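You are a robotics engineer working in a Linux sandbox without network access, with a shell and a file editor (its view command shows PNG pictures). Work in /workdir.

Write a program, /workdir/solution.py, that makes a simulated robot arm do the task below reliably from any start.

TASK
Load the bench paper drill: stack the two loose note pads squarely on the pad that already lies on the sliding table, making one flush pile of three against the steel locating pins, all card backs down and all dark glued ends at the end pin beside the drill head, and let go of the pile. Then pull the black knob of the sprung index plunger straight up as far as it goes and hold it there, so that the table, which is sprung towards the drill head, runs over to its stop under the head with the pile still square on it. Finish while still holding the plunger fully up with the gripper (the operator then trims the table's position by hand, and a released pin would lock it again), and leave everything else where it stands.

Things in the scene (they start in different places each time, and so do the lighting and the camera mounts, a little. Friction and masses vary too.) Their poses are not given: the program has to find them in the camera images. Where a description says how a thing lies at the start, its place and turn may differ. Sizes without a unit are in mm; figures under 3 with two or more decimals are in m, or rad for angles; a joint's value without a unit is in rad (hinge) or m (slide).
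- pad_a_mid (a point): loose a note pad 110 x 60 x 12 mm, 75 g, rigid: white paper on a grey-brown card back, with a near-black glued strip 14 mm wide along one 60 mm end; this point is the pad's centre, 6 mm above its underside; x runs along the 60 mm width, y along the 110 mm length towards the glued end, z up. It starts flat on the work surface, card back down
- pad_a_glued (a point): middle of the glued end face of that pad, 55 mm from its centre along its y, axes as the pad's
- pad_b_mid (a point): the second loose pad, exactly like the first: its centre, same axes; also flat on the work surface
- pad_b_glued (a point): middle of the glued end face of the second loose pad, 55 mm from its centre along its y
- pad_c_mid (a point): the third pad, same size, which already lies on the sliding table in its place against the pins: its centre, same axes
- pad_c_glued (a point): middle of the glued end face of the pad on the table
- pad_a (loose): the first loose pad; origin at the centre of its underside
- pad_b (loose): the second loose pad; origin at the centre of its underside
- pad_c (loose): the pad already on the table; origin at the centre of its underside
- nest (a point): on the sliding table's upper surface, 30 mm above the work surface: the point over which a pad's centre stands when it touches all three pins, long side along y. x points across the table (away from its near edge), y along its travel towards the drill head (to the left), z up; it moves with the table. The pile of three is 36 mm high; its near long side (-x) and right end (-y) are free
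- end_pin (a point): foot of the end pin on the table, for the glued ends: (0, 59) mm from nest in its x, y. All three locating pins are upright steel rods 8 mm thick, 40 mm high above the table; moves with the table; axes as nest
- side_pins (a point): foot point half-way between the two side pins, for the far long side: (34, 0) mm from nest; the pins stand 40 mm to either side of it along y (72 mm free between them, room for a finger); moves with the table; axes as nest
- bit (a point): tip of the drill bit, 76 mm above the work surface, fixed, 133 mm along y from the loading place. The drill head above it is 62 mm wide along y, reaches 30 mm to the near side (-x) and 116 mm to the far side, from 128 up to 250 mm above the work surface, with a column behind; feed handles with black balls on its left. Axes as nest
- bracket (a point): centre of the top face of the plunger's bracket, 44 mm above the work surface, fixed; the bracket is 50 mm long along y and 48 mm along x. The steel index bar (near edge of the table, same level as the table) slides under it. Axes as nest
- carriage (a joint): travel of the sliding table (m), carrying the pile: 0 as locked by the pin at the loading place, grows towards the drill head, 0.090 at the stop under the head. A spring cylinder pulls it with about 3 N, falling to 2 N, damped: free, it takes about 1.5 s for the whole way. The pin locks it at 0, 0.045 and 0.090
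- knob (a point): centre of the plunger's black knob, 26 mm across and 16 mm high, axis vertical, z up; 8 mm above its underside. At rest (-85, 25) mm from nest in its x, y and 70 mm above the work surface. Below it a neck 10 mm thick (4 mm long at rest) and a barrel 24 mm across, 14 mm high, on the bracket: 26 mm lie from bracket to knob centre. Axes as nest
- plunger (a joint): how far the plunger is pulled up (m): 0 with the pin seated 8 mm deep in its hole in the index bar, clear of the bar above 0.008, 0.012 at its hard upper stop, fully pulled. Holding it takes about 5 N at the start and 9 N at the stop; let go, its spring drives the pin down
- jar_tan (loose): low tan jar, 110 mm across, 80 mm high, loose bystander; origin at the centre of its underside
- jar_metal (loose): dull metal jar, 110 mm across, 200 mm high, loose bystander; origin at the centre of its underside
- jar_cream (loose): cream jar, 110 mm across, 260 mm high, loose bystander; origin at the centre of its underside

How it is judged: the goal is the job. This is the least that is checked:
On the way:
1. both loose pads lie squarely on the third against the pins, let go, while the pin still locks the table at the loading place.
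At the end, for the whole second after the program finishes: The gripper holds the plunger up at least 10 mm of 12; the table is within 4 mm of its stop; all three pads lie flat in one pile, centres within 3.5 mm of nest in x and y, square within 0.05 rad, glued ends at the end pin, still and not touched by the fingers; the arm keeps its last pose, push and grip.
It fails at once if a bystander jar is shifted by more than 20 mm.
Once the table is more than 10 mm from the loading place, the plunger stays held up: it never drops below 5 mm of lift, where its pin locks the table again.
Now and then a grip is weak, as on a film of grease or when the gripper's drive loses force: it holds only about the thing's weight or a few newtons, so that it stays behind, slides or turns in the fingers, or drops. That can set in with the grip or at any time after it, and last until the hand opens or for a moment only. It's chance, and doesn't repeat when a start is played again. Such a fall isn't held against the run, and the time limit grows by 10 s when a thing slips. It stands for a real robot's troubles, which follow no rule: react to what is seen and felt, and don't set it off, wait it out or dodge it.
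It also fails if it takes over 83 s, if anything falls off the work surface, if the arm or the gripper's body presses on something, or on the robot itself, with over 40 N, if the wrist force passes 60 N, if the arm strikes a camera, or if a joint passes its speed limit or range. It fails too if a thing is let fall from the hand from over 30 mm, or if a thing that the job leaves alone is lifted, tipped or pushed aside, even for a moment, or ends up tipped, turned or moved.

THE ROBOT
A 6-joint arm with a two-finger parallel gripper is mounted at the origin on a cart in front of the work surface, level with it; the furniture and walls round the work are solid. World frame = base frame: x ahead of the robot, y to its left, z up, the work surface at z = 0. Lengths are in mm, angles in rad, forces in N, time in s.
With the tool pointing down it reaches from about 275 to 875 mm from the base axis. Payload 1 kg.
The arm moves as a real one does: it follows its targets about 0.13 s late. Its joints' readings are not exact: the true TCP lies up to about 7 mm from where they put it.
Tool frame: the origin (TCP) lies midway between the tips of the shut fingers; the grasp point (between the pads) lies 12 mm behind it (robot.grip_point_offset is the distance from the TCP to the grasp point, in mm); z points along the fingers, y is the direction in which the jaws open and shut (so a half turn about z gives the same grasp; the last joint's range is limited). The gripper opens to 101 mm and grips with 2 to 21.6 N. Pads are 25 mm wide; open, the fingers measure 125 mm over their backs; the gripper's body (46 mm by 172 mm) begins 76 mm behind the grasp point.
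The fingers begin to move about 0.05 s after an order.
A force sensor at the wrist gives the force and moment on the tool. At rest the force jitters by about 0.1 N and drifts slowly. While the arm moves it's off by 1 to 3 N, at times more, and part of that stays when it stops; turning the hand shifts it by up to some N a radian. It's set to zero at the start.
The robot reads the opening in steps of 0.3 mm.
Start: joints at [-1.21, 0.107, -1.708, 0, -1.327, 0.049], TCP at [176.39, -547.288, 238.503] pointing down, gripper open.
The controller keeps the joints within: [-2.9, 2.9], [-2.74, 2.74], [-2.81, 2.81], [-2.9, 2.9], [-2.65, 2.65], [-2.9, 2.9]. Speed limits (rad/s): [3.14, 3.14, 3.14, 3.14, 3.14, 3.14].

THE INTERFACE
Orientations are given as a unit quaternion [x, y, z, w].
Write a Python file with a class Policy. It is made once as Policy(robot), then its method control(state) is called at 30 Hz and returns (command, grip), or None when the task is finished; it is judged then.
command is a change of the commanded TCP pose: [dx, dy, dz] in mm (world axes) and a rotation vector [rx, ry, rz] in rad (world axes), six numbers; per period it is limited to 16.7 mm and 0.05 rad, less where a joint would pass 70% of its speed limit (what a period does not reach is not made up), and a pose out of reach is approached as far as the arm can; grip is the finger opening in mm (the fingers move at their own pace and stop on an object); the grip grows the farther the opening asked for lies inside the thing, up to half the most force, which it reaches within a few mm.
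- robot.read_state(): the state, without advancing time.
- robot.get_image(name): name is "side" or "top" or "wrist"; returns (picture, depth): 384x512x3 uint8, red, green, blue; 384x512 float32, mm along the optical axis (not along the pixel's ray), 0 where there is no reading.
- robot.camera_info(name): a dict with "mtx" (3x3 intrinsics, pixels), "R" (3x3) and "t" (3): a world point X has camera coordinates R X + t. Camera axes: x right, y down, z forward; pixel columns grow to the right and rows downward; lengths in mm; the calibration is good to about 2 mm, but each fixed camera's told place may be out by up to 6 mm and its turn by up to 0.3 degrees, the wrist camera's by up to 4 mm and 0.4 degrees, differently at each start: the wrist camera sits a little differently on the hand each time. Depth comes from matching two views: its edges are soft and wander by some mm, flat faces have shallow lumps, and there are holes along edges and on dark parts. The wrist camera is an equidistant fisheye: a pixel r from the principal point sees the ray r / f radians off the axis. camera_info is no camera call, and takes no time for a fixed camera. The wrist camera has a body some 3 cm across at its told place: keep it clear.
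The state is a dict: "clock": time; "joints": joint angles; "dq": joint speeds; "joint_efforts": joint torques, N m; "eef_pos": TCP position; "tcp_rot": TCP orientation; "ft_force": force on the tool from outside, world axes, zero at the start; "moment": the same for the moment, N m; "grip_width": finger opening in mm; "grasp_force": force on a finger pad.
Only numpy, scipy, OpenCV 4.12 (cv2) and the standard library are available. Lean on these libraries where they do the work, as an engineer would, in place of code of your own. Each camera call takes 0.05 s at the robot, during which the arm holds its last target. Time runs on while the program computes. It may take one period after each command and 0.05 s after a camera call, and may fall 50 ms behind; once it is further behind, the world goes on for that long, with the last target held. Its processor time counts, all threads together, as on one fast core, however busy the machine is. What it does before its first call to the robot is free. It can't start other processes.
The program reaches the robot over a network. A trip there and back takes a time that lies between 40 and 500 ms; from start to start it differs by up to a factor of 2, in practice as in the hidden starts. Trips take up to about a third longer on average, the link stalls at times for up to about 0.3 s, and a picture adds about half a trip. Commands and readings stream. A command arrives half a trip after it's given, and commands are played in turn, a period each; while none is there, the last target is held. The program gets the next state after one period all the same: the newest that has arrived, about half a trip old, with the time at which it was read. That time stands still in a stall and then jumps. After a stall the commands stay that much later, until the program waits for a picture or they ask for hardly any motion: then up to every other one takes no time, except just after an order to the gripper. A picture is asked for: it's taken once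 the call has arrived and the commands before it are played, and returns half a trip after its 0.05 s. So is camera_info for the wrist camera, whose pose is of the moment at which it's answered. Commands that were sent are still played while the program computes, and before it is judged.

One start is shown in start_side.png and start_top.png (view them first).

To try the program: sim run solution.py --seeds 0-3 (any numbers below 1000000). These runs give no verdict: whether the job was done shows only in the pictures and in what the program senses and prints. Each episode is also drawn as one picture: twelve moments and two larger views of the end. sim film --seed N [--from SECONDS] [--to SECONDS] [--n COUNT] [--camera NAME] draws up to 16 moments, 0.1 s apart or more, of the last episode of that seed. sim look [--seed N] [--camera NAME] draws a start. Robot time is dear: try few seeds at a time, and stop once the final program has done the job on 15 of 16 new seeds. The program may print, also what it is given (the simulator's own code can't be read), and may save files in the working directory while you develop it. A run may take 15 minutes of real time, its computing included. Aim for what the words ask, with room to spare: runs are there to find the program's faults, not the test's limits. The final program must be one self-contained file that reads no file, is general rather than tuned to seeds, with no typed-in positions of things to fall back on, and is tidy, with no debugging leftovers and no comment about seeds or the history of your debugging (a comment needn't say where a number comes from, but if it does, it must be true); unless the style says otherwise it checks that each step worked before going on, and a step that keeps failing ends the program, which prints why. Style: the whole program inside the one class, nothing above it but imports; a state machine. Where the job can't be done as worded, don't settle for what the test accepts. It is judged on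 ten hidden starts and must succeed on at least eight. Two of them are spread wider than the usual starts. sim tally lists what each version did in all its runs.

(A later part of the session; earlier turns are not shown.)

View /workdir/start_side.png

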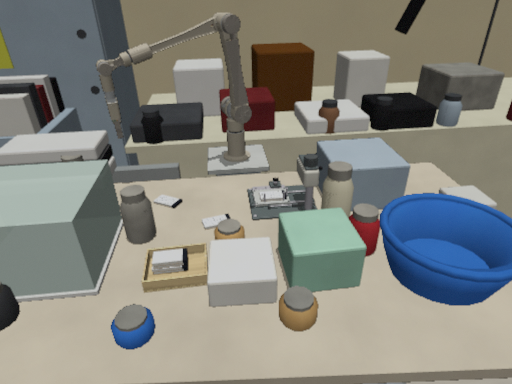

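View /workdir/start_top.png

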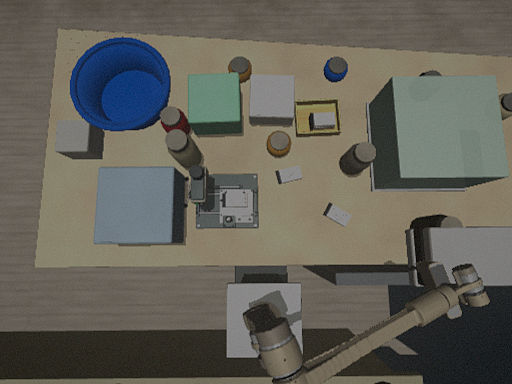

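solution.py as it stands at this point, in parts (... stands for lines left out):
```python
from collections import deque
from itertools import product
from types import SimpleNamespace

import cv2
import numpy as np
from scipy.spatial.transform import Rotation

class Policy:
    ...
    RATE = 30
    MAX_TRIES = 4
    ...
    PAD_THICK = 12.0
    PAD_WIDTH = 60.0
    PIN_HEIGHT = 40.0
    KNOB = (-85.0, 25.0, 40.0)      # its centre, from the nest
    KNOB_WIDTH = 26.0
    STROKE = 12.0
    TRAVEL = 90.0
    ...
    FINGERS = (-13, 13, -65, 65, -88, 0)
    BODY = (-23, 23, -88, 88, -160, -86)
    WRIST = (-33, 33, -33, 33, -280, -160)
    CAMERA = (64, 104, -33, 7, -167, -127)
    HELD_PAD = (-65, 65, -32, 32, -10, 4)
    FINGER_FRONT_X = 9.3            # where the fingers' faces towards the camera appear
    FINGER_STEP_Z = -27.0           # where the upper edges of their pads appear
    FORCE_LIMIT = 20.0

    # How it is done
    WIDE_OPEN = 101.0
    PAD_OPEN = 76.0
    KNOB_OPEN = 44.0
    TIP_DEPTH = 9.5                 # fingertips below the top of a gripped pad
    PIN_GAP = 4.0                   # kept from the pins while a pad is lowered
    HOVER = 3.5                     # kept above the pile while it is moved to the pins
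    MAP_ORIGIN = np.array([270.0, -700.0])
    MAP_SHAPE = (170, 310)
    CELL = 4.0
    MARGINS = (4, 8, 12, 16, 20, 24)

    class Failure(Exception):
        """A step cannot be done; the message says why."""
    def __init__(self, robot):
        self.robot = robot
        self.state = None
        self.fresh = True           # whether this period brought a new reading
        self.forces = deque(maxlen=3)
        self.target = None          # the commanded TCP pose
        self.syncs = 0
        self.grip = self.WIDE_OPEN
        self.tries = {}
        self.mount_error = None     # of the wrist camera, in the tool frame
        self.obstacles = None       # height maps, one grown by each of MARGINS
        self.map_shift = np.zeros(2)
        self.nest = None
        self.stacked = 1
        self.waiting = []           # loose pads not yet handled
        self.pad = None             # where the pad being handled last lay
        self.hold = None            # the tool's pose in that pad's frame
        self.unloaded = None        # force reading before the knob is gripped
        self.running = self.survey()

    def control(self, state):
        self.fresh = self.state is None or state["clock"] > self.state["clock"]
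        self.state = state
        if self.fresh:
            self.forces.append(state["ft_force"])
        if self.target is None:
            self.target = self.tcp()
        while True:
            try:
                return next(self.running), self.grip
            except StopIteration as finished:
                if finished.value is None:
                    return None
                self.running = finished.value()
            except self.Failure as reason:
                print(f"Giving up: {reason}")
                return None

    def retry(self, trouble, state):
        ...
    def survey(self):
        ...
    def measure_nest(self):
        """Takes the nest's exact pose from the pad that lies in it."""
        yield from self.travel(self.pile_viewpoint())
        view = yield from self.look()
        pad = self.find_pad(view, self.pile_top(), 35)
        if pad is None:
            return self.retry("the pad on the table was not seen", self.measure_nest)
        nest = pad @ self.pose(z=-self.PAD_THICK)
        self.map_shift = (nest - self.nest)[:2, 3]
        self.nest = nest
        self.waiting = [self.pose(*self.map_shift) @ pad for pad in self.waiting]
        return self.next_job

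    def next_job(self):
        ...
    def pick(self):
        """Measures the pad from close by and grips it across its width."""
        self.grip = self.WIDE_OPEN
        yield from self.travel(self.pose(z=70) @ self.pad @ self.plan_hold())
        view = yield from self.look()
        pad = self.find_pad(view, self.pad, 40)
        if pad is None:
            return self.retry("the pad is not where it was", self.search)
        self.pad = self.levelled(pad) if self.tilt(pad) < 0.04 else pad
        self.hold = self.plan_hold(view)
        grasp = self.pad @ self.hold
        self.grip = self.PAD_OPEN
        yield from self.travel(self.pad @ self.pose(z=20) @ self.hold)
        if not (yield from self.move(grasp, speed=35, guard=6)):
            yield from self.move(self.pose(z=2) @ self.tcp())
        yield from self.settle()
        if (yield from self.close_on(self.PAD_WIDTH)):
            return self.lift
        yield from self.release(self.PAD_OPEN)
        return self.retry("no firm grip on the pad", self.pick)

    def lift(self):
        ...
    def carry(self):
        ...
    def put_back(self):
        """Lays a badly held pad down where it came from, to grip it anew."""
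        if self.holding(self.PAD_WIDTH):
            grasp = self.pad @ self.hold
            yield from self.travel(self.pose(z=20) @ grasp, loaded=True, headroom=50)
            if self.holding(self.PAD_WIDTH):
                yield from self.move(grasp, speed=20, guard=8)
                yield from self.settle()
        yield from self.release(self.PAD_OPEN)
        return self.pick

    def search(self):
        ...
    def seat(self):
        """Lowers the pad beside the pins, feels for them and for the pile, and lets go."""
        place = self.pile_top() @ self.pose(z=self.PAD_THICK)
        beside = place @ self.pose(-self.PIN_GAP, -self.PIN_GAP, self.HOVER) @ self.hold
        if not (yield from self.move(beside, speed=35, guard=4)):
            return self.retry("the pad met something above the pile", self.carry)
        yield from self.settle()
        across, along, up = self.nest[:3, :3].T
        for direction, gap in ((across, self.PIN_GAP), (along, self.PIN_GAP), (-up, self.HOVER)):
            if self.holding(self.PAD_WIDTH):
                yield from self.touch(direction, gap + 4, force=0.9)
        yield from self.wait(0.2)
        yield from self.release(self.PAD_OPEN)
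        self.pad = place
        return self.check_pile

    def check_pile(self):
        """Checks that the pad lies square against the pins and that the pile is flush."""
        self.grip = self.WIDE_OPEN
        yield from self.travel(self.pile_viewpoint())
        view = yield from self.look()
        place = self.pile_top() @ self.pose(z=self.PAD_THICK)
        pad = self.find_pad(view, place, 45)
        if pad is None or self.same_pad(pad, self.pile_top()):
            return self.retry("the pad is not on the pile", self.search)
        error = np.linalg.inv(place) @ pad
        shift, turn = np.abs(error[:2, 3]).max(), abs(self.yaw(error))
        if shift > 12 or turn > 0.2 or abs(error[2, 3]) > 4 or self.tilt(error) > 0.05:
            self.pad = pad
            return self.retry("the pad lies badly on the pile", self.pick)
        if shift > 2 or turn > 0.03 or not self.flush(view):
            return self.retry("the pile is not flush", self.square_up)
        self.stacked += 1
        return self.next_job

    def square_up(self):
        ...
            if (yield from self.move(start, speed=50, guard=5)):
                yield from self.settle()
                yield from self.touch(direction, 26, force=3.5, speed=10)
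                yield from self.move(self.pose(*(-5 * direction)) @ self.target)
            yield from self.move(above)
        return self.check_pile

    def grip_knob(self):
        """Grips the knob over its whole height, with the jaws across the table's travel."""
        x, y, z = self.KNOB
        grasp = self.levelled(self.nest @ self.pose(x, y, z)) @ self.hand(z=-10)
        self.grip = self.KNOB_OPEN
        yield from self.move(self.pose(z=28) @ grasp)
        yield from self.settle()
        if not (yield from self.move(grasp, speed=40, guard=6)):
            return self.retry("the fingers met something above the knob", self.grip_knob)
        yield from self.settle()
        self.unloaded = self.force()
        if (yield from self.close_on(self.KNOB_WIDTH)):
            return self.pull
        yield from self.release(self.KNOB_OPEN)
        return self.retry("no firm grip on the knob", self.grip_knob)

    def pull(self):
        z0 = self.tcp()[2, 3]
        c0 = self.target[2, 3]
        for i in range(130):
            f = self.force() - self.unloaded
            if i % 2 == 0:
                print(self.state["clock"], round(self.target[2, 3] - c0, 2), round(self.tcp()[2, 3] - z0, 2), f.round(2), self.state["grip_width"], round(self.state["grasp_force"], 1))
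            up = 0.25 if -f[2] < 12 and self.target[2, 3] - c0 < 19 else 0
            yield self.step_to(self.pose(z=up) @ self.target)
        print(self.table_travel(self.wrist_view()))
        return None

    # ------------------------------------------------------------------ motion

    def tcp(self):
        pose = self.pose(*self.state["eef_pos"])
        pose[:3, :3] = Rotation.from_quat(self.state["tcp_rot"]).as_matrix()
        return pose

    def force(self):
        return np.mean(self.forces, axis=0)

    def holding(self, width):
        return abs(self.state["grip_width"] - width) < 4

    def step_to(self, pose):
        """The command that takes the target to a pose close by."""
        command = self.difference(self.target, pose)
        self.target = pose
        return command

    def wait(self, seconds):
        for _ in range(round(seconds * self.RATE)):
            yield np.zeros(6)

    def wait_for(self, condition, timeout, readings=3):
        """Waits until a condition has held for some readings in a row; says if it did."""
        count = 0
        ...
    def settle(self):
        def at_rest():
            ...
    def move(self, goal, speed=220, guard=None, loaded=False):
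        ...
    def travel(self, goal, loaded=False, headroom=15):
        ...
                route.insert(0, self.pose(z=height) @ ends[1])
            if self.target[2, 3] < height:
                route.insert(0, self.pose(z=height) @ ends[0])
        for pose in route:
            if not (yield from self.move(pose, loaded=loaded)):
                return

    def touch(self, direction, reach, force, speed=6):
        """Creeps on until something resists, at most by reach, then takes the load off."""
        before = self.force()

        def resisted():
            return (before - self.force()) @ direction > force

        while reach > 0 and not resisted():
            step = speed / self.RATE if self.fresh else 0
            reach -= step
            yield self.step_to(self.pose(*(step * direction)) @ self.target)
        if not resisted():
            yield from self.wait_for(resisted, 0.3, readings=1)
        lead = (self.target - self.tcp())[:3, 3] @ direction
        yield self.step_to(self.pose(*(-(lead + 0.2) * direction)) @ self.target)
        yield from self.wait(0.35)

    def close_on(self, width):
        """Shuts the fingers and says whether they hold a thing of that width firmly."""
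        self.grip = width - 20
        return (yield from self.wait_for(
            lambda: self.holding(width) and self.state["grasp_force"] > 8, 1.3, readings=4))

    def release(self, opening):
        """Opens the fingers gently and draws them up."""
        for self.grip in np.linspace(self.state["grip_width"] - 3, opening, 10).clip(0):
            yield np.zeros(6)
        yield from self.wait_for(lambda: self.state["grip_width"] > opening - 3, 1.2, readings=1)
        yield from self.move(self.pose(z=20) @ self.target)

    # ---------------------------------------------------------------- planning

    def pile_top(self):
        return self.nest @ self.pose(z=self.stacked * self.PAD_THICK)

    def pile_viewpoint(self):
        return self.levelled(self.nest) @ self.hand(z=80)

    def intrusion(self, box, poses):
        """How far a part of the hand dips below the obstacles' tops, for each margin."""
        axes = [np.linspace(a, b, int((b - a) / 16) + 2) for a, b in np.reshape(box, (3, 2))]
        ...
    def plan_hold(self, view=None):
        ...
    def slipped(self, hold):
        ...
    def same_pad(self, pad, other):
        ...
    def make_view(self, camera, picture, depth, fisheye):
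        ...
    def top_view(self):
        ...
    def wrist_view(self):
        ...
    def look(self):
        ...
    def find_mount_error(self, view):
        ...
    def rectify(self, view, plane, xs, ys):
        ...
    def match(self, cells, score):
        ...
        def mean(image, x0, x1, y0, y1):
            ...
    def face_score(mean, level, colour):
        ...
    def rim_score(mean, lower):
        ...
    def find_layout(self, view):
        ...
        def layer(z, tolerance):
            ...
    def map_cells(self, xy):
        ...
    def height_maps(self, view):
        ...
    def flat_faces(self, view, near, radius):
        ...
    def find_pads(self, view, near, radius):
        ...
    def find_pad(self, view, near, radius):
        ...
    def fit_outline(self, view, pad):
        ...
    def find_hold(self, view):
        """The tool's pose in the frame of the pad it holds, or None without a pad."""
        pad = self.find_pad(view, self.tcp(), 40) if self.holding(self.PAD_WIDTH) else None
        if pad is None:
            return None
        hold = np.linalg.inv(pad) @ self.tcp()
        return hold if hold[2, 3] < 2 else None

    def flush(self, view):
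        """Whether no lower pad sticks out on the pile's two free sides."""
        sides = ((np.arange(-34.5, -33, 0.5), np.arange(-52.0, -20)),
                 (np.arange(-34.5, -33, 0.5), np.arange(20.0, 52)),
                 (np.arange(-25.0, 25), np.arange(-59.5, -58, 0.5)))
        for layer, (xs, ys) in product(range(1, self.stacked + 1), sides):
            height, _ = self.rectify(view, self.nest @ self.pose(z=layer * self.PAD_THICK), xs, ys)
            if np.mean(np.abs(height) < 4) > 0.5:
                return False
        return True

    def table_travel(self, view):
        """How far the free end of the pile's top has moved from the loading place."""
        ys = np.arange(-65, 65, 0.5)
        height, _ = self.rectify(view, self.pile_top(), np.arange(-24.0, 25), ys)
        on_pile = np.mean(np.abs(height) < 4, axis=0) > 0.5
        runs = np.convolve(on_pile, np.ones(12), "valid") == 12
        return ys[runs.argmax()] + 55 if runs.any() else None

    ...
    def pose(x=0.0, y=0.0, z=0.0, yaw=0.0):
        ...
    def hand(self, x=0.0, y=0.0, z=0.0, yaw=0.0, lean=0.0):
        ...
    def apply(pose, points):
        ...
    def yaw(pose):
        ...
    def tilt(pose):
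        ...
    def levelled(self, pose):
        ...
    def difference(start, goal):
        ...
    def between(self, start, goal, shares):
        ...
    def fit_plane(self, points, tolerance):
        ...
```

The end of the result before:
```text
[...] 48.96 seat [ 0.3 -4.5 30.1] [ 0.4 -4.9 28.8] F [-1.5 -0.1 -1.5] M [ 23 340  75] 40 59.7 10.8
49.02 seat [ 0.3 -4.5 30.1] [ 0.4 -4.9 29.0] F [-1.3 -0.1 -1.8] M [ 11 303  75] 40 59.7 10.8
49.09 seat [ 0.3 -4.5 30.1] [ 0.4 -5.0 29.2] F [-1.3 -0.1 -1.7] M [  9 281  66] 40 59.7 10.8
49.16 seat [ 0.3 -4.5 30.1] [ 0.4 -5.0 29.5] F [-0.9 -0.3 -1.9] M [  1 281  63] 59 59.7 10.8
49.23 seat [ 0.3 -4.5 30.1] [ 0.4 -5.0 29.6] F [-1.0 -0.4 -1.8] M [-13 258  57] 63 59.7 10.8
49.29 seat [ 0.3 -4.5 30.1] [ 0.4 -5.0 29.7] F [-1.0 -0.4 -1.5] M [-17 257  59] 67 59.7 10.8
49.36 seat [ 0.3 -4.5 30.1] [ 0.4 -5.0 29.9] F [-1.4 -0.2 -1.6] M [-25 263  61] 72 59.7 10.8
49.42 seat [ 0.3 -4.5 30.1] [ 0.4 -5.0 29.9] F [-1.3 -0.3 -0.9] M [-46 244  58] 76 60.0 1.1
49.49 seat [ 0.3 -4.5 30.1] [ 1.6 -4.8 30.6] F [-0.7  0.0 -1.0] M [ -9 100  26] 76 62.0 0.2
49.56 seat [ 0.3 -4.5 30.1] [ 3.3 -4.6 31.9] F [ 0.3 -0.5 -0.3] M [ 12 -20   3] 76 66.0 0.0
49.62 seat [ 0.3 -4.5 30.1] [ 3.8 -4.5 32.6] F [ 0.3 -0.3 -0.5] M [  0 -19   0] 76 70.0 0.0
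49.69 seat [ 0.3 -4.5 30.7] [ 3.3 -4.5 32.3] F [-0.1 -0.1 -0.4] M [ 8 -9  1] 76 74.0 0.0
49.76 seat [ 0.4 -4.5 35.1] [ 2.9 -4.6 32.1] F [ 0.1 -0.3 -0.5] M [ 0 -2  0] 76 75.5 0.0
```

```bash
cd /workdir; python3 - <<'E'
s=open('solution.py').read()
def rep(a,b):
    global s
    assert s.count(a)==1,a
    s=s.replace(a,b)
def sec(a,b,new):
    global s
    i=s.index(a);j=s.index(b,i);s=s[:i]+new+s[j:]
rep('''    FORCE_LIMIT = 20.0
''','''    SENSOR_LEVER = 0.2              # m from the force sensor to the fingertips
    FORCE_LIMIT = 20.0
''')
rep('''    MAP_ORIGIN =''','''    STOP_PULL = 11.0                # more than the plunger's spring alone resists with
    MAP_ORIGIN =''')
rep('''        self.unloaded = None ''','''        self.ragged = None          # whether the pile is out of line (across, along)
        self.knob_height = None     # of the TCP when the knob was gripped
        self.unloaded = None ''')
rep('''self.forces = deque(maxlen=3)''','''self.loads = deque(maxlen=3)''')
rep('''self.forces.append(state["ft_force"])''','''self.loads.append((state["ft_force"], state["moment"]))''')
rep('''        return np.mean(self.forces, axis=0)
''','''        return np.mean(self.loads, axis=0)[0]

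    def tip_force(self):
        """The force on the fingertips, its level part taken from the less noisy moment."""
        force, moment = np.mean(self.loads, axis=0)
        return np.array([moment[1] / self.SENSOR_LEVER, -moment[0] / self.SENSOR_LEVER, force[2]])
''')
sec('''        for direction, gap in ((across''','''        yield from self.release(self.PAD_OPEN)
        self.pad = place''','''        for direction, force in ((across, 0.4), (along, 0.7), (-up, 1.2)):
            if self.holding(self.PAD_WIDTH):
                yield from self.touch(direction, reach=8, force=force)
''')
sec('''        shift, turn = np.abs(error''','''    def grip_knob''','''        x, y, z = np.abs(error[:3, 3])
        turn = abs(self.yaw(error))
        if max(x, y) > 10 or z > 4 or turn > 0.2 or self.tilt(error) > 0.05:
            self.pad = pad
            return self.retry("the pad lies badly on the pile", self.pick)
        across, along = self.overhangs(view)
        self.ragged = (across or x > 2.2 or turn > 0.03, along or y > 2)
        if any(self.ragged):
            return self.retry("the pile is not flush", self.square_up)
        self.stacked += 1
        return self.next_job

    def square_up(self):
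        """Pushes the whole pile against the side pins, the end pin or both."""
        across, along, _ = self.nest[:3, :3].T
        pushes = ((self.WIDE_OPEN, 4, 0, across), (20, 0, -84, along))
        for opening, x, y, direction in compress(pushes, self.ragged):
            start = self.nest @ self.hand(x, y, 4)
            above = self.pose(z=self.PIN_HEIGHT + 8) @ start
            self.grip = opening
            yield from self.move(above)
            yield from self.settle()
            if (yield from self.move(start, speed=60, guard=5)):
                yield from self.settle()
                yield from self.touch(direction, reach=24, force=3.5, speed=12)
                yield from self.move(self.pose(*(-5 * direction)) @ self.target)
            yield from self.move(above)
        return self.check_pile

''')
rep('import product','import compress, product')
rep('''        self.unloaded = self.force()
''','''        self.unloaded, self.knob_height = self.tip_force(), self.tcp()[2, 3]
''')
sec('''    def pull(self):''','''    # ------------------------------------------------------------------ motion''','''    def pull(self):
        """Draws the knob up until the hand has risen by the stroke and feels the hard stop."""
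        unlocked = False
        end = self.state["clock"] + 7
        while not self.plunger_up():
            rise, pull = self.knob_rise(), -self.knob_load()[2]
            unlocked = unlocked or (rise > 7 and pull > 5) or rise > self.STROKE
            left_behind = rise > 4 and pull < 3.5 and not unlocked
            if left_behind or not self.holding(self.KNOB_WIDTH):
                yield from self.release(self.KNOB_OPEN)
                return self.retry("the knob slipped from the fingers", self.grip_knob)
            if self.state["clock"] > end:
                raise self.Failure("the plunger's upper stop was not felt")
            yield self.follow_knob(speed=10 if rise < 7.5 or pull < 6 else 3.5)
        return self.watch_table

    def watch_table(self):
        """Holds the plunger up until the table is seen standing at its stop."""
        last = 0
        for _ in range(8):
            for _ in range(8):
                yield self.follow_knob(speed=0)
                if not self.plunger_up(slack=1):
                    return self.pull
            travel = self.table_travel(self.wrist_view())
            yield from self.wait(0.1)
            if travel > self.TRAVEL - 4 and abs(travel - last) <= 1 and self.plunger_up(slack=1):
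                print(f"Done: holding the plunger up, table seen at {travel:.0f} mm")
                return None
            last = travel
        raise self.Failure(f"the plunger is up, but the table is seen at {last:.0f} mm")

''')
sec('''    def touch(''','''    def close_on''','''    def touch(self, direction, reach, force, speed=6):
        """Creeps on until something resists, at most by reach. Then backs off to take the
        load out of the arm, and returns to just short of the contact."""
        before = self.tip_force()

        def resisted():
            return (before - self.tip_force()) @ direction > force

        while reach > 0 and not resisted():
            step = speed / self.RATE if self.fresh else 0
            reach -= step
            yield self.step_by(step * direction)
        if not resisted():
            yield from self.wait_for(resisted, 0.3, readings=1)
        lead = (self.target - self.tcp())[:3, 3] @ direction
        yield self.step_by(-(lead + 1.8) * direction)
        yield from self.wait(0.27)
        yield self.step_by(1.4 * direction)
        yield from self.wait(0.25)

    def knob_rise(self):
        return self.state["eef_pos"][2] - self.knob_height

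    def knob_load(self):
        return self.tip_force() - self.unloaded

    def plunger_up(self, slack=0):
        return (self.holding(self.KNOB_WIDTH) and self.knob_rise() > self.STROKE - 0.7
                and -self.knob_load()[2] > self.STOP_PULL - slack)

    def follow_knob(self, speed):
        """The command to rise at a speed while giving way to side loads on the knob."""
        velocity = np.r_[0.7 * self.knob_load()[:2].clip(-6, 6), speed]
        return self.step_by(velocity * self.fresh / self.RATE)

''')
rep('''    def wait(self, seconds):''','''    def step_by(self, shift):
        return self.step_to(self.pose(*shift) @ self.target)

    def wait(self, seconds):''')
sec('''    def flush(''','''    def table_travel''','''    def overhangs(self, view):
        """Whether a lower pad sticks out of the pile: at its near side, and at its free end."""
        def covered(xs, ys):
            layers = (self.nest @ self.pose(z=(n + 1) * self.PAD_THICK) for n in range(self.stacked))
            return any(np.mean(np.abs(self.rectify(view, layer, xs, ys)[0]) < 4) > 0.5
                       for layer in layers)

        half = np.arange(25.0, 52)
        return (covered([-33, -32.5], half) or covered([-33, -32.5], -half),
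                covered(np.arange(-25.0, 26), [-58, -57.5]))

''')
rep("if runs.any() else None","if runs.any() else np.nan")
open('solution.py','w').write(s)
w=open('wrap.txt').read()
w=w.replace("print('END',","print('END',(s.knob_rise().round(1),s.knob_load().round(1)) if s.unloaded is not None else '',")
open('wrap.txt','w').write(w)
E
cat solution.py wrap.txt > dev.py; sim run dev.py --seeds 0,11,23,25
```

```text
seed 0: ran (47.91 s, 0.12 s of it while the program computed)
  peaks (forces smoothed over 0.04 s; joint_speed as a share of its limit): {'wrist_N': 20.95, 'joint_speed': 0.32}
  printed:
    0.0 measure_nest
        pad [575.9    -1.3    46.9    -0.183  -0.013   0.002] rel [-3.8    5.9    4.9    0.079 -0.013 -0.002]
    5.0 pick
        pad [ 408.6   -221.      15.9     -0.361   -0.011    0.005] rel [ 2.1   -3.     3.9    0.075 -0.012  0.   ]
    9.1 lift
        hold [-0.715 -0.605 -9.277] [-0. -1.  0.] 0.013
    10.3 carry
        hold [-0.881 -0.588 -9.292] [-0.001 -1.     0.   ] 0.013
    12.7 seat
        touch 3.6 peak 5.6 rest [-1.2  0.5 -0.9]
        touch 5.3 peak 6.5 rest [-0.9 -2.6  0.5]
        touch -0.6 peak 1.7 rest [ 1.5  0.7 -0.7]
    20.4 check_pile
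        pad [576.     -0.8    58.5    -0.183  -0.013   0.001] rel [ 0.2    0.6   -0.4   -0.     0.001 -0.001]
    21.6 pick
        pad [ 617.1   -301.7     17.      -0.25    -0.01     0.004] rel [ 4.9    1.4    5.     0.099 -0.011  0.   ]
    26.4 lift
        hold [-0.452 -0.101 -5.979] [ 0.003 -0.961  0.277] 0.009
    27.6 carry
        hold [-1.038 -0.489 -6.54 ] [ 0.003 -0.961  0.277] 0.011
    31.4 seat
        touch 4.4 peak 6.0 rest [-1.4  0.2 -0.2]
        touch 5.6 peak 5.7 rest [-0.2 -2.3  0.6]
        touch -0.3 peak 1.5 rest [ 1.2  0.4 -0.4]
    38.7 check_pile
        pad [575.8    -0.6    70.5    -0.175  -0.012   0.001] rel [ 0.2    0.7   -0.5    0.008  0.001 -0.   ]
    40.1 grip_knob
    42.6 pull
    44.3 watch_table
    Done: holding the plunger up, table seen at 88 mm
    END (np.float64(12.2), array([ -9. ,  -4.2, -17.4])) 46.4917 key 44698 mount [-0.024  2.237 -0.695]
seed 11: ran (48.18 s, 0.18 s of it while the program computed)
  peaks (forces smoothed over 0.04 s; joint_speed as a share of its limit): {'wrist_N': 24.84, 'joint_speed': 0.32}
  printed:
    0.0 measure_nest
        pad [617.7    50.     46.3    -0.175  -0.002  -0.002] rel [ 9.7    8.8    4.3    0.087 -0.001 -0.003]
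    5.1 pick
        pad [ 533.2   -142.7     16.1      0.044   -0.001    0.002] rel [-4.5   -0.7    4.1    0.044 -0.001  0.002]
    9.0 lift
        hold [-0.013 -0.443 -9.48 ] [-0.    -1.    -0.001] 0.0
    10.2 carry
        hold [ 0.186 -0.682 -9.428] [-0.001 -1.    -0.002] 0.001
    12.5 seat
        touch 4.7 peak 5.7 rest [-1.9  0.6 -0.2]
        touch 5.2 peak 6.2 rest [-0.6 -2.4  0.5]
        touch -0.6 peak 1.8 rest [ 1.5  1.  -0.9]
    20.2 check_pile
        pad [618.2    49.9    58.2    -0.175  -0.002  -0.001] rel [ 0.5    0.1   -0.1    0.    -0.     0.001]
    21.6 pick
        pad [ 436.8   -307.5     15.7      0.27     0.001    0.005] rel [-5.1   -0.2    3.7    0.008  0.002  0.004]
    26.2 lift
        hold [-0.028 -0.083 -9.516] [-0.    -1.    -0.003] -0.004
    27.5 carry
        hold [ 0.292 -0.141 -9.438] [-0.001 -1.    -0.004] -0.004
    30.7 seat
        touch 4.7 peak 5.9 rest [-2.1  0.4 -0.5]
        touch 4.9 peak 5.8 rest [-0.9 -2.2  1.1]
        touch 3.4 peak 4.1 rest [ 1.2  0.5 -1. ]
    38.5 check_pile
        pad [618.6    50.     70.6    -0.179  -0.003  -0.001] rel [ 0.9    0.3    0.3   -0.004 -0.001  0.001]
    39.8 grip_knob
    42.4 pull
    44.4 watch_table
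    Done: holding the plunger up, table seen at 88 mm
    END (np.float64(12.1), array([-14.3,   4. , -17.8])) 46.7333 key 30532 mount [-1.728  1.578  1.676]
seed 23: ran (49.04 s, 0.12 s of it while the program computed)
  peaks (forces smoothed over 0.04 s; joint_speed as a share of its limit): {'wrist_N': 20.63, 'joint_speed': 0.3}
  printed:
    0.0 measure_nest
        pad [638.9   123.1    47.5    -0.147  -0.007  -0.004] rel [-1.    11.1    5.5    0.028 -0.007 -0.006]
    5.5 pick
        pad [ 653.6   -238.5     18.      -0.175   -0.006   -0.   ] rel [ 3.5   -5.1    6.    -0.    -0.006 -0.001]
    10.0 lift
        hold [-0.749 -0.61  -7.858] [-0.    -0.997  0.072] 0.003
    11.1 carry
        hold [-0.837 -0.668 -7.822] [ 0.003 -0.997  0.072] 0.003
    14.5 seat
        touch 4.2 peak 5.4 rest [-1.1  0.2 -0.5]
        touch 5.2 peak 6.0 rest [ 0.4 -3.   0.8]
        touch -0.3 peak 2.1 rest [ 1.2  1.  -0.4]
    22.2 check_pile
        pad [638.9   123.4    58.9    -0.143  -0.006  -0.004] rel [-0.     0.3   -0.7    0.003  0.001  0.   ]
    23.4 pick
        pad [ 385.4   -317.4     15.7     -0.048   -0.      -0.001] rel [-1.6   -4.5    3.7   -0.048 -0.    -0.001]
    28.3 lift
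        hold [-0.753  0.09  -9.578] [-0. -1. -0.] 0.001
    29.5 carry
        hold [-0.948  0.167 -9.558] [-0.001 -1.     0.   ] 0.001
    32.9 seat
        touch 4.2 peak 6.5 rest [-1.8  0.3 -0.9]
        touch 5.0 peak 6.2 rest [ 0.  -2.7  1.1]
        touch -0.4 peak 2.0 rest [ 1.4  1.3 -0.5]
    40.2 check_pile
        pad [638.9   123.5    70.8    -0.147  -0.006  -0.004] rel [ 0.     0.5   -0.7   -0.001  0.001  0.   ]
    41.3 grip_knob
    43.8 pull
    45.6 watch_table
    Done: holding the plunger up, table seen at 88 mm
    END (np.float64(12.2), array([ -9.6,  -4.3, -16.3])) 47.6333 key 2890 mount [ 1.131  1.623 -2.532]
seed 25: ran (49.68 s, 0.15 s of it while the program computed)
  peaks (forces smoothed over 0.04 s; joint_speed as a share of its limit): {'wrist_N': 24.85, 'joint_speed': 0.56}
  printed:
    0.0 measure_nest
        pad [606.5   113.5    46.3    -0.039  -0.015   0.004] rel [ 8.     6.2    4.3    0.048 -0.015  0.002]
    5.4 pick
        pad [ 681.6   -128.9     17.1      0.909   -0.01     0.001] rel [-5.1    2.4    5.1    0.036 -0.006  0.008]
    9.5 lift
        hold [ 0.058 -0.859 -9.037] [-0.    -1.    -0.007] 0.005
    10.8 carry
        hold [-0.306 -0.733 -9.129] [ 0.    -1.    -0.007] 0.005
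    13.4 seat
        touch 5.1 peak 5.3 rest [-1.4  0.3 -0.7]
        touch 6.2 peak 5.4 rest [ 1.3 -2.6  1.2]
        touch 2.9 peak 5.6 rest [1.  1.5 0. ]
    21.6 check_pile
        pad [607.8   114.6    58.7    -0.04   -0.014   0.003] rel [ 1.4    1.2    0.4   -0.001  0.001 -0.001]
    23.0 pick
        pad [ 458.4   -198.8     15.7      0.207   -0.009    0.005] rel [-5.5   -2.5    3.7   -0.143 -0.007  0.008]
    27.5 lift
        hold [-0.15  -0.375 -9.594] [-0.    -1.    -0.007] 0.01
    28.9 carry
        hold [-0.147 -0.411 -9.548] [-0.004 -1.    -0.007] 0.009
    31.8 seat
        touch 4.9 peak 6.2 rest [-2.   0.2 -0.9]
        touch 6.0 peak 5.9 rest [ 0.9 -2.4  1. ]
        touch 3.2 peak 5.4 rest [ 0.7  0.6 -0.3]
    39.8 check_pile
        pad [607.9   114.5    70.8    -0.044  -0.014   0.004] rel [ 1.7    1.     0.5   -0.005  0.001  0.   ]
    41.2 grip_knob
    43.8 pull
    45.7 watch_table
    Done: holding the plunger up, table seen at 90 mm
    END (np.float64(12.2), array([-14.1,   0.2, -17.8])) 48.2083 key 6322 mount [-0.408 -2.062  0.188]
seed 0 drawn, picture: /workdir/pics/film_17_0.png
seed 11 drawn, picture: /workdir/pics/film_17_11.png
seed 23 drawn, picture: /workdir/pics/film_17_23.png
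seed 25 drawn, picture: /workdir/pics/film_17_25.png
4 run
```

```bash
cd /workdir; sed -i 's/np.array(\[moment\[1\] \/ self.SENSOR_LEVER, -moment\[0\]/np.array([-moment[1] \/ self.SENSOR_LEVER, moment[0]/' solution.py
cat > ov.py <<'E'
import pickle,sys,numpy as np,cv2
from solution import Policy
class R:
    def get_image(s,n): return s.im
    def camera_info(s,n): return s.c
rows=[]
for k in sys.argv[1:]:
    log,views,nest,me=pickle.load(open(f'd/r_{k}.pk','rb'));r=R();p=Policy(r);p.mount_error=me;row=[]
    for c,I,d,f,st,n,sk in views:
        if n not in('measure_nest','check_pile'):continue
        r.im=(I,d);r.c=c;p.state=st;v=p.wrist_view();P=p.find_pad(v,nest@p.pose(z=40),40)
        if P is None: continue
        for z in ([0,28] if n=='measure_nest' else [0]):
            h,col=p.rectify(v,P@p.pose(z=z),np.arange(-45,45.1,1/3),np.arange(-70,70.1,1/3));J=np.clip((np.exp(col)-5)*1.2,0,255).astype('u1')[...,::-1].copy()
            if z:
                for x,y in((34,40),(34,-40),(0,59)):cv2.circle(J,((y+70)*3,(x+45)*3),12,(0,0,255))
            else:
                for x in(45,225):J[x,45:375:4]=(0,0,255)
                for y in(45,333,375):J[45:225:4,y]=(0,0,255)
            row.append(J)
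    rows.append(np.hstack(row[:2]+row[-2:]))
cv2.imwrite('m.png',np.vstack(rows))
E
python3 ov.py 6322 40574 30532 2890
```

View /workdir/m.png

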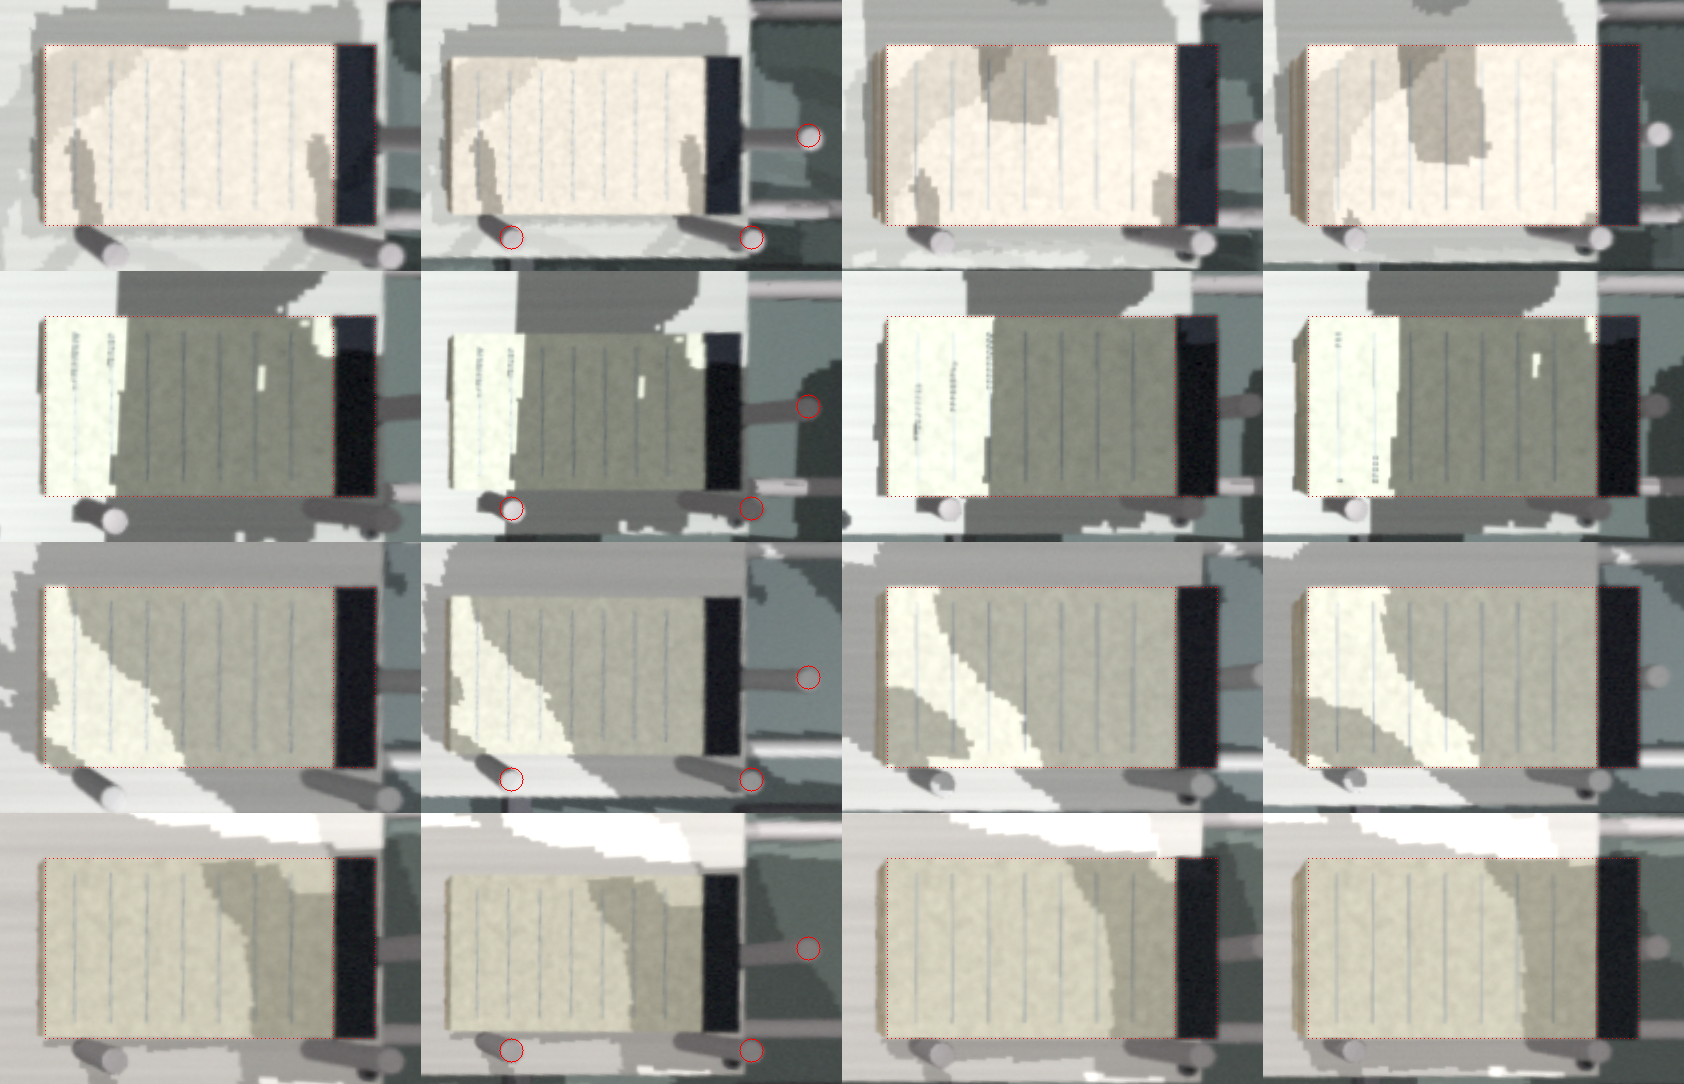

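```bash
cd /workdir; cat > ed.py <<'E'
s=open('solution.py').read()
def rep(a,b):
    global s
    assert s.count(a)==1,a
    s=s.replace(a,b);open('solution.py','w').write(s)
def sec(a,b,new):
    global s
    i=s.index(a);j=s.index(b,i);s=s[:i]+new+s[j:];open('solution.py','w').write(s)
E
python3 - <<'E'
from ed import *
rep("nest = pad @ self.pose(z=-self.PAD_THICK)","nest = pad @ self.pose(self.NEST_PLAY, self.NEST_PLAY, -self.PAD_THICK)")
rep("    KNOB = (","    NEST_PLAY = 0.5                 # usual gap between the first pad and the pins\n    KNOB = (")
rep("covered([-33, -32.5], half) or covered([-33, -32.5], -half)","covered([-33.0], half) or covered([-33.0], -half)")
rep("[-58, -57.5]","[-58.0]")
E
grep -n "moment\[" solution.py; cat solution.py wrap.txt > dev.py; sim run dev.py --seeds 18,19,31,35
```

```text
325:        return np.array([-moment[1] / self.SENSOR_LEVER, moment[0] / self.SENSOR_LEVER, force[2]])
seed 18: ran (50.0 s, 0.18 s of it while the program computed)
  peaks (forces smoothed over 0.04 s; joint_speed as a share of its limit): {'wrist_N': 25.23, 'joint_speed': 0.37}
  printed:
    0.0 measure_nest
        pad [523.    121.4    46.2    -0.159  -0.009  -0.001] rel [ 0.6    1.6    4.2    0.103 -0.008 -0.003]
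    6.0 pick
        pad [ 543.4   -263.9     16.3     -1.079   -0.007    0.005] rel [ 8.3   -5.1    4.3   -0.032 -0.008 -0.003]
    10.5 lift
        hold [-0.245 -1.055 -9.597] [-0.001 -1.     0.004] 0.007
    11.8 carry
        hold [-0.065 -0.881 -9.555] [-0.001 -1.     0.003] 0.007
    14.8 seat
        touch 3.2 peak 2.1 rest [-0.2 -0.1 -0.1]
        touch 4.7 peak 2.7 rest [-0.  -0.4  0.1]
        touch 3.6 peak 5.3 rest [-0.   0.2 -0.8]
    21.9 check_pile
        pad [522.7   121.7    58.2    -0.159  -0.009  -0.   ] rel [-0.7   -0.2    0.     0.     0.     0.001]
    23.3 pick
        pad [ 350.5   -346.8     15.6      0.448   -0.001    0.005] rel [-6.4   -2.6    3.6    0.099  0.     0.005]
    28.5 lift
        hold [-0.173  0.088 -9.564] [ 0.004 -1.    -0.005] -0.0
    29.8 carry
        hold [-0.05   0.087 -9.577] [ 0.003 -1.    -0.006] 0.0
    33.4 seat
        touch 3.4 peak 2.0 rest [ 0.2  0.2 -0.1]
        touch 4.6 peak 3.1 rest [-0.8 -0.2 -0. ]
        touch 3.5 peak 5.3 rest [ 0.8  0.1 -0.1]
    40.1 check_pile
        pad [522.6   121.9    70.2    -0.159  -0.007  -0.001] rel [-0.8    0.     0.    -0.     0.002  0.   ]
    41.5 grip_knob
    44.0 pull
    46.2 watch_table
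    Done: holding the plunger up, table seen at 88 mm
    END (np.float64(12.4), array([  3.4,   1.7, -24.9])) 48.5583 key 52882 mount [-0.14   0.995 -2.751]
seed 19: ran (46.51 s, 0.12 s of it while the program computed)
  peaks (forces smoothed over 0.04 s; joint_speed as a share of its limit): {'wrist_N': 22.62, 'joint_speed': 0.45}
  printed:
    0.0 measure_nest
        pad [549.1    89.     46.1    -0.175  -0.007   0.003] rel [-4.    -4.2    4.1    0.087 -0.007  0.002]
    5.6 pick
        pad [ 481.5   -207.7     15.8      0.464   -0.005    0.007] rel [-2.4   -4.4    3.8    0.028 -0.001  0.009]
    9.7 lift
        hold [-0.332 -0.623 -9.706] [-0.001 -1.    -0.009] 0.003
    11.0 carry
        hold [-0.457 -0.627 -9.713] [-0.001 -1.    -0.009] 0.003
    13.6 seat
        touch 3.9 peak 1.7 rest [0.2 0.2 0.1]
        touch 4.6 peak 2.9 rest [-0.2 -0.3 -0.3]
        touch 3.2 peak 5.6 rest [0.2 0.  0.6]
    20.7 check_pile
        pad [549.7    89.2    58.2    -0.175  -0.006   0.004] rel [ 0.2 -0.2  0.1  0.   0.   0. ]
    22.1 pick
        pad [ 679.7   -215.3     17.       0.      -0.005    0.007] rel [ 1.9   -4.7    5.     0.    -0.005  0.007]
    26.3 lift
        hold [-0.22  -0.377 -7.64 ] [ 0.    -0.991  0.133] 0.005
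    27.4 carry
        hold [-0.419 -0.502 -8.035] [-0.    -0.991  0.133] 0.006
    30.2 seat
        touch 3.9 peak 1.7 rest [-0.2  0.2  0.4]
        touch 5.0 peak 2.7 rest [ 0.5 -0.2 -0. ]
        touch 3.4 peak 4.7 rest [-0.3 -0.   0.3]
    36.9 check_pile
        pad [548.9    89.4    70.1    -0.179  -0.007   0.004] rel [-0.6   -0.1   -0.    -0.004  0.     0.   ]
    38.2 grip_knob
    40.7 pull
    42.9 watch_table
    Done: holding the plunger up, table seen at 88 mm
    END (np.float64(13.8), array([ -0.6,   1.2, -17.8])) 45.0833 key 44528 mount [ 0.732 -1.522  0.252]
seed 31: ran (52.63 s, 0.11 s of it while the program computed)
  peaks (forces smoothed over 0.04 s; joint_speed as a share of its limit): {'wrist_N': 25.02, 'joint_speed': 0.61}
  printed:
    0.0 measure_nest
        pad [541.9     7.1    46.9    -0.     -0.001  -0.001] rel [-8.1   -0.9    4.9   -0.    -0.001 -0.001]
    7.2 pick
        pad [ 484.4   -196.1     16.7      1.015    0.       0.008] rel [ 1.3   -1.6    4.7   -0.032  0.007  0.004]
    11.0 lift
        hold [ -0.748   0.42  -10.244] [-0.    -1.    -0.004] -0.005
    12.2 carry
        hold [ -0.611   0.445 -10.195] [-0.001 -1.    -0.004] -0.005
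    14.6 seat
        touch 3.6 peak 2.2 rest [-0.2  0.1  0.3]
        touch 4.3 peak 2.0 rest [0.3 0.  0.1]
        touch 2.9 peak 4.9 rest [ 0.1  0.3 -0.1]
    21.7 check_pile
        pad [541.9     7.7    59.     -0.     -0.002  -0.001] rel [-0.5  0.1  0.2  0.  -0.  -0. ]
    23.0 s: the pile is not flush
    23.0 square_up
        touch 16.0 peak 7.3 rest [-1.   0.3 -0. ]
    28.1 check_pile
        pad [542.5     7.4    58.9    -0.     -0.001  -0.   ] rel [ 0.1   -0.2    0.    -0.     0.001  0.   ]
    29.2 pick
        pad [ 631.6   -219.      17.7     -0.698   -0.003   -0.001] rel [ 0.1    1.8    5.7   -0.    -0.002 -0.002]
    33.0 lift
        hold [-1.039 -0.113 -9.704] [-0.    -1.     0.002] 0.003
    34.2 carry
        hold [-0.739  0.12  -9.697] [-0.001 -1.     0.002] 0.002
    36.5 seat
        touch 3.8 peak 2.1 rest [-0.3  0.3  0.1]
        touch 4.2 peak 2.6 rest [ 0.2 -0.2 -0.6]
        touch 2.8 peak 5.3 rest [-0.1  0.2  0.8]
    43.2 check_pile
        pad [542.      7.5    71.1    -0.     -0.001  -0.   ] rel [-0.3 -0.1  0.2  0.  -0.   0. ]
    44.4 grip_knob
    46.9 pull
    49.1 watch_table
    Done: holding the plunger up, table seen at 88 mm
    END (np.float64(12.4), array([  2.7,   2.1, -24.4])) 51.2167 key 23832 mount [3.75  4.064 1.122]
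seed 35: ran (48.58 s, 0.26 s of it while the program computed)
  peaks (forces smoothed over 0.04 s; joint_speed as a share of its limit): {'wrist_N': 22.55, 'joint_speed': 0.28}
  printed:
    0.0 measure_nest
        pad [554.5   126.8    46.3     0.199  -0.011  -0.002] rel [ 1.     2.7    4.3    0.024 -0.011  0.   ]
    5.3 pick
        pad [ 517.9   -191.5     16.1      0.191   -0.009    0.001] rel [-1.6   -2.7    4.1    0.016 -0.009  0.003]
    9.8 lift
        hold [-0.159 -0.481 -9.49 ] [ 0.004 -1.    -0.003] 0.009
    11.2 carry
        hold [-0.225 -0.412 -9.49 ] [ 0.003 -1.    -0.003] 0.009
    14.0 seat
        touch 3.8 peak 2.3 rest [-0.2 -0.1  0. ]
        touch 4.5 peak 3.0 rest [ 0.3 -0.1  0.3]
        touch 3.3 peak 5.7 rest [-0.1  0.2 -0.2]
    21.3 check_pile
        pad [555.    127.7    58.4     0.199  -0.011  -0.002] rel [ 0.3    0.2    0.    -0.    -0.    -0.001]
    22.6 pick
        pad [ 380.5   -235.8     15.3     -0.991   -0.009    0.008] rel [ 0.3    1.7    3.3   -0.031 -0.012 -0.003]
    27.5 lift
        hold [-0.045 -0.214 -9.424] [ 0.001 -1.     0.003] 0.011
    28.9 carry
        hold [-0.159 -0.333 -9.353] [-0.003 -1.     0.004] 0.011
    32.1 seat
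        touch 3.9 peak 2.1 rest [-0.1 -0.1  0.4]
        touch 4.8 peak 3.0 rest [ 0.2  0.2 -0.3]
        touch 3.4 peak 5.7 rest [-0.   0.   0.1]
    39.1 check_pile
        pad [554.6   127.7    70.2     0.195  -0.012  -0.002] rel [ 0.     0.3   -0.1   -0.004 -0.001 -0.   ]
    40.5 grip_knob
    43.1 pull
    45.5 watch_table
    Done: holding the plunger up, table seen at 89 mm
    END (np.float64(13.9), array([ -0.9,   1.4, -18.6])) 47.1167 key 25498 mount [-0.932  1.109  2.768]
seed 18 drawn, picture: /workdir/pics/film_21_18.png
seed 19 drawn, picture: /workdir/pics/film_21_19.png
seed 31 drawn, picture: /workdir/pics/film_21_31.png
seed 35 drawn, picture: /workdir/pics/film_21_35.png
4 run
```

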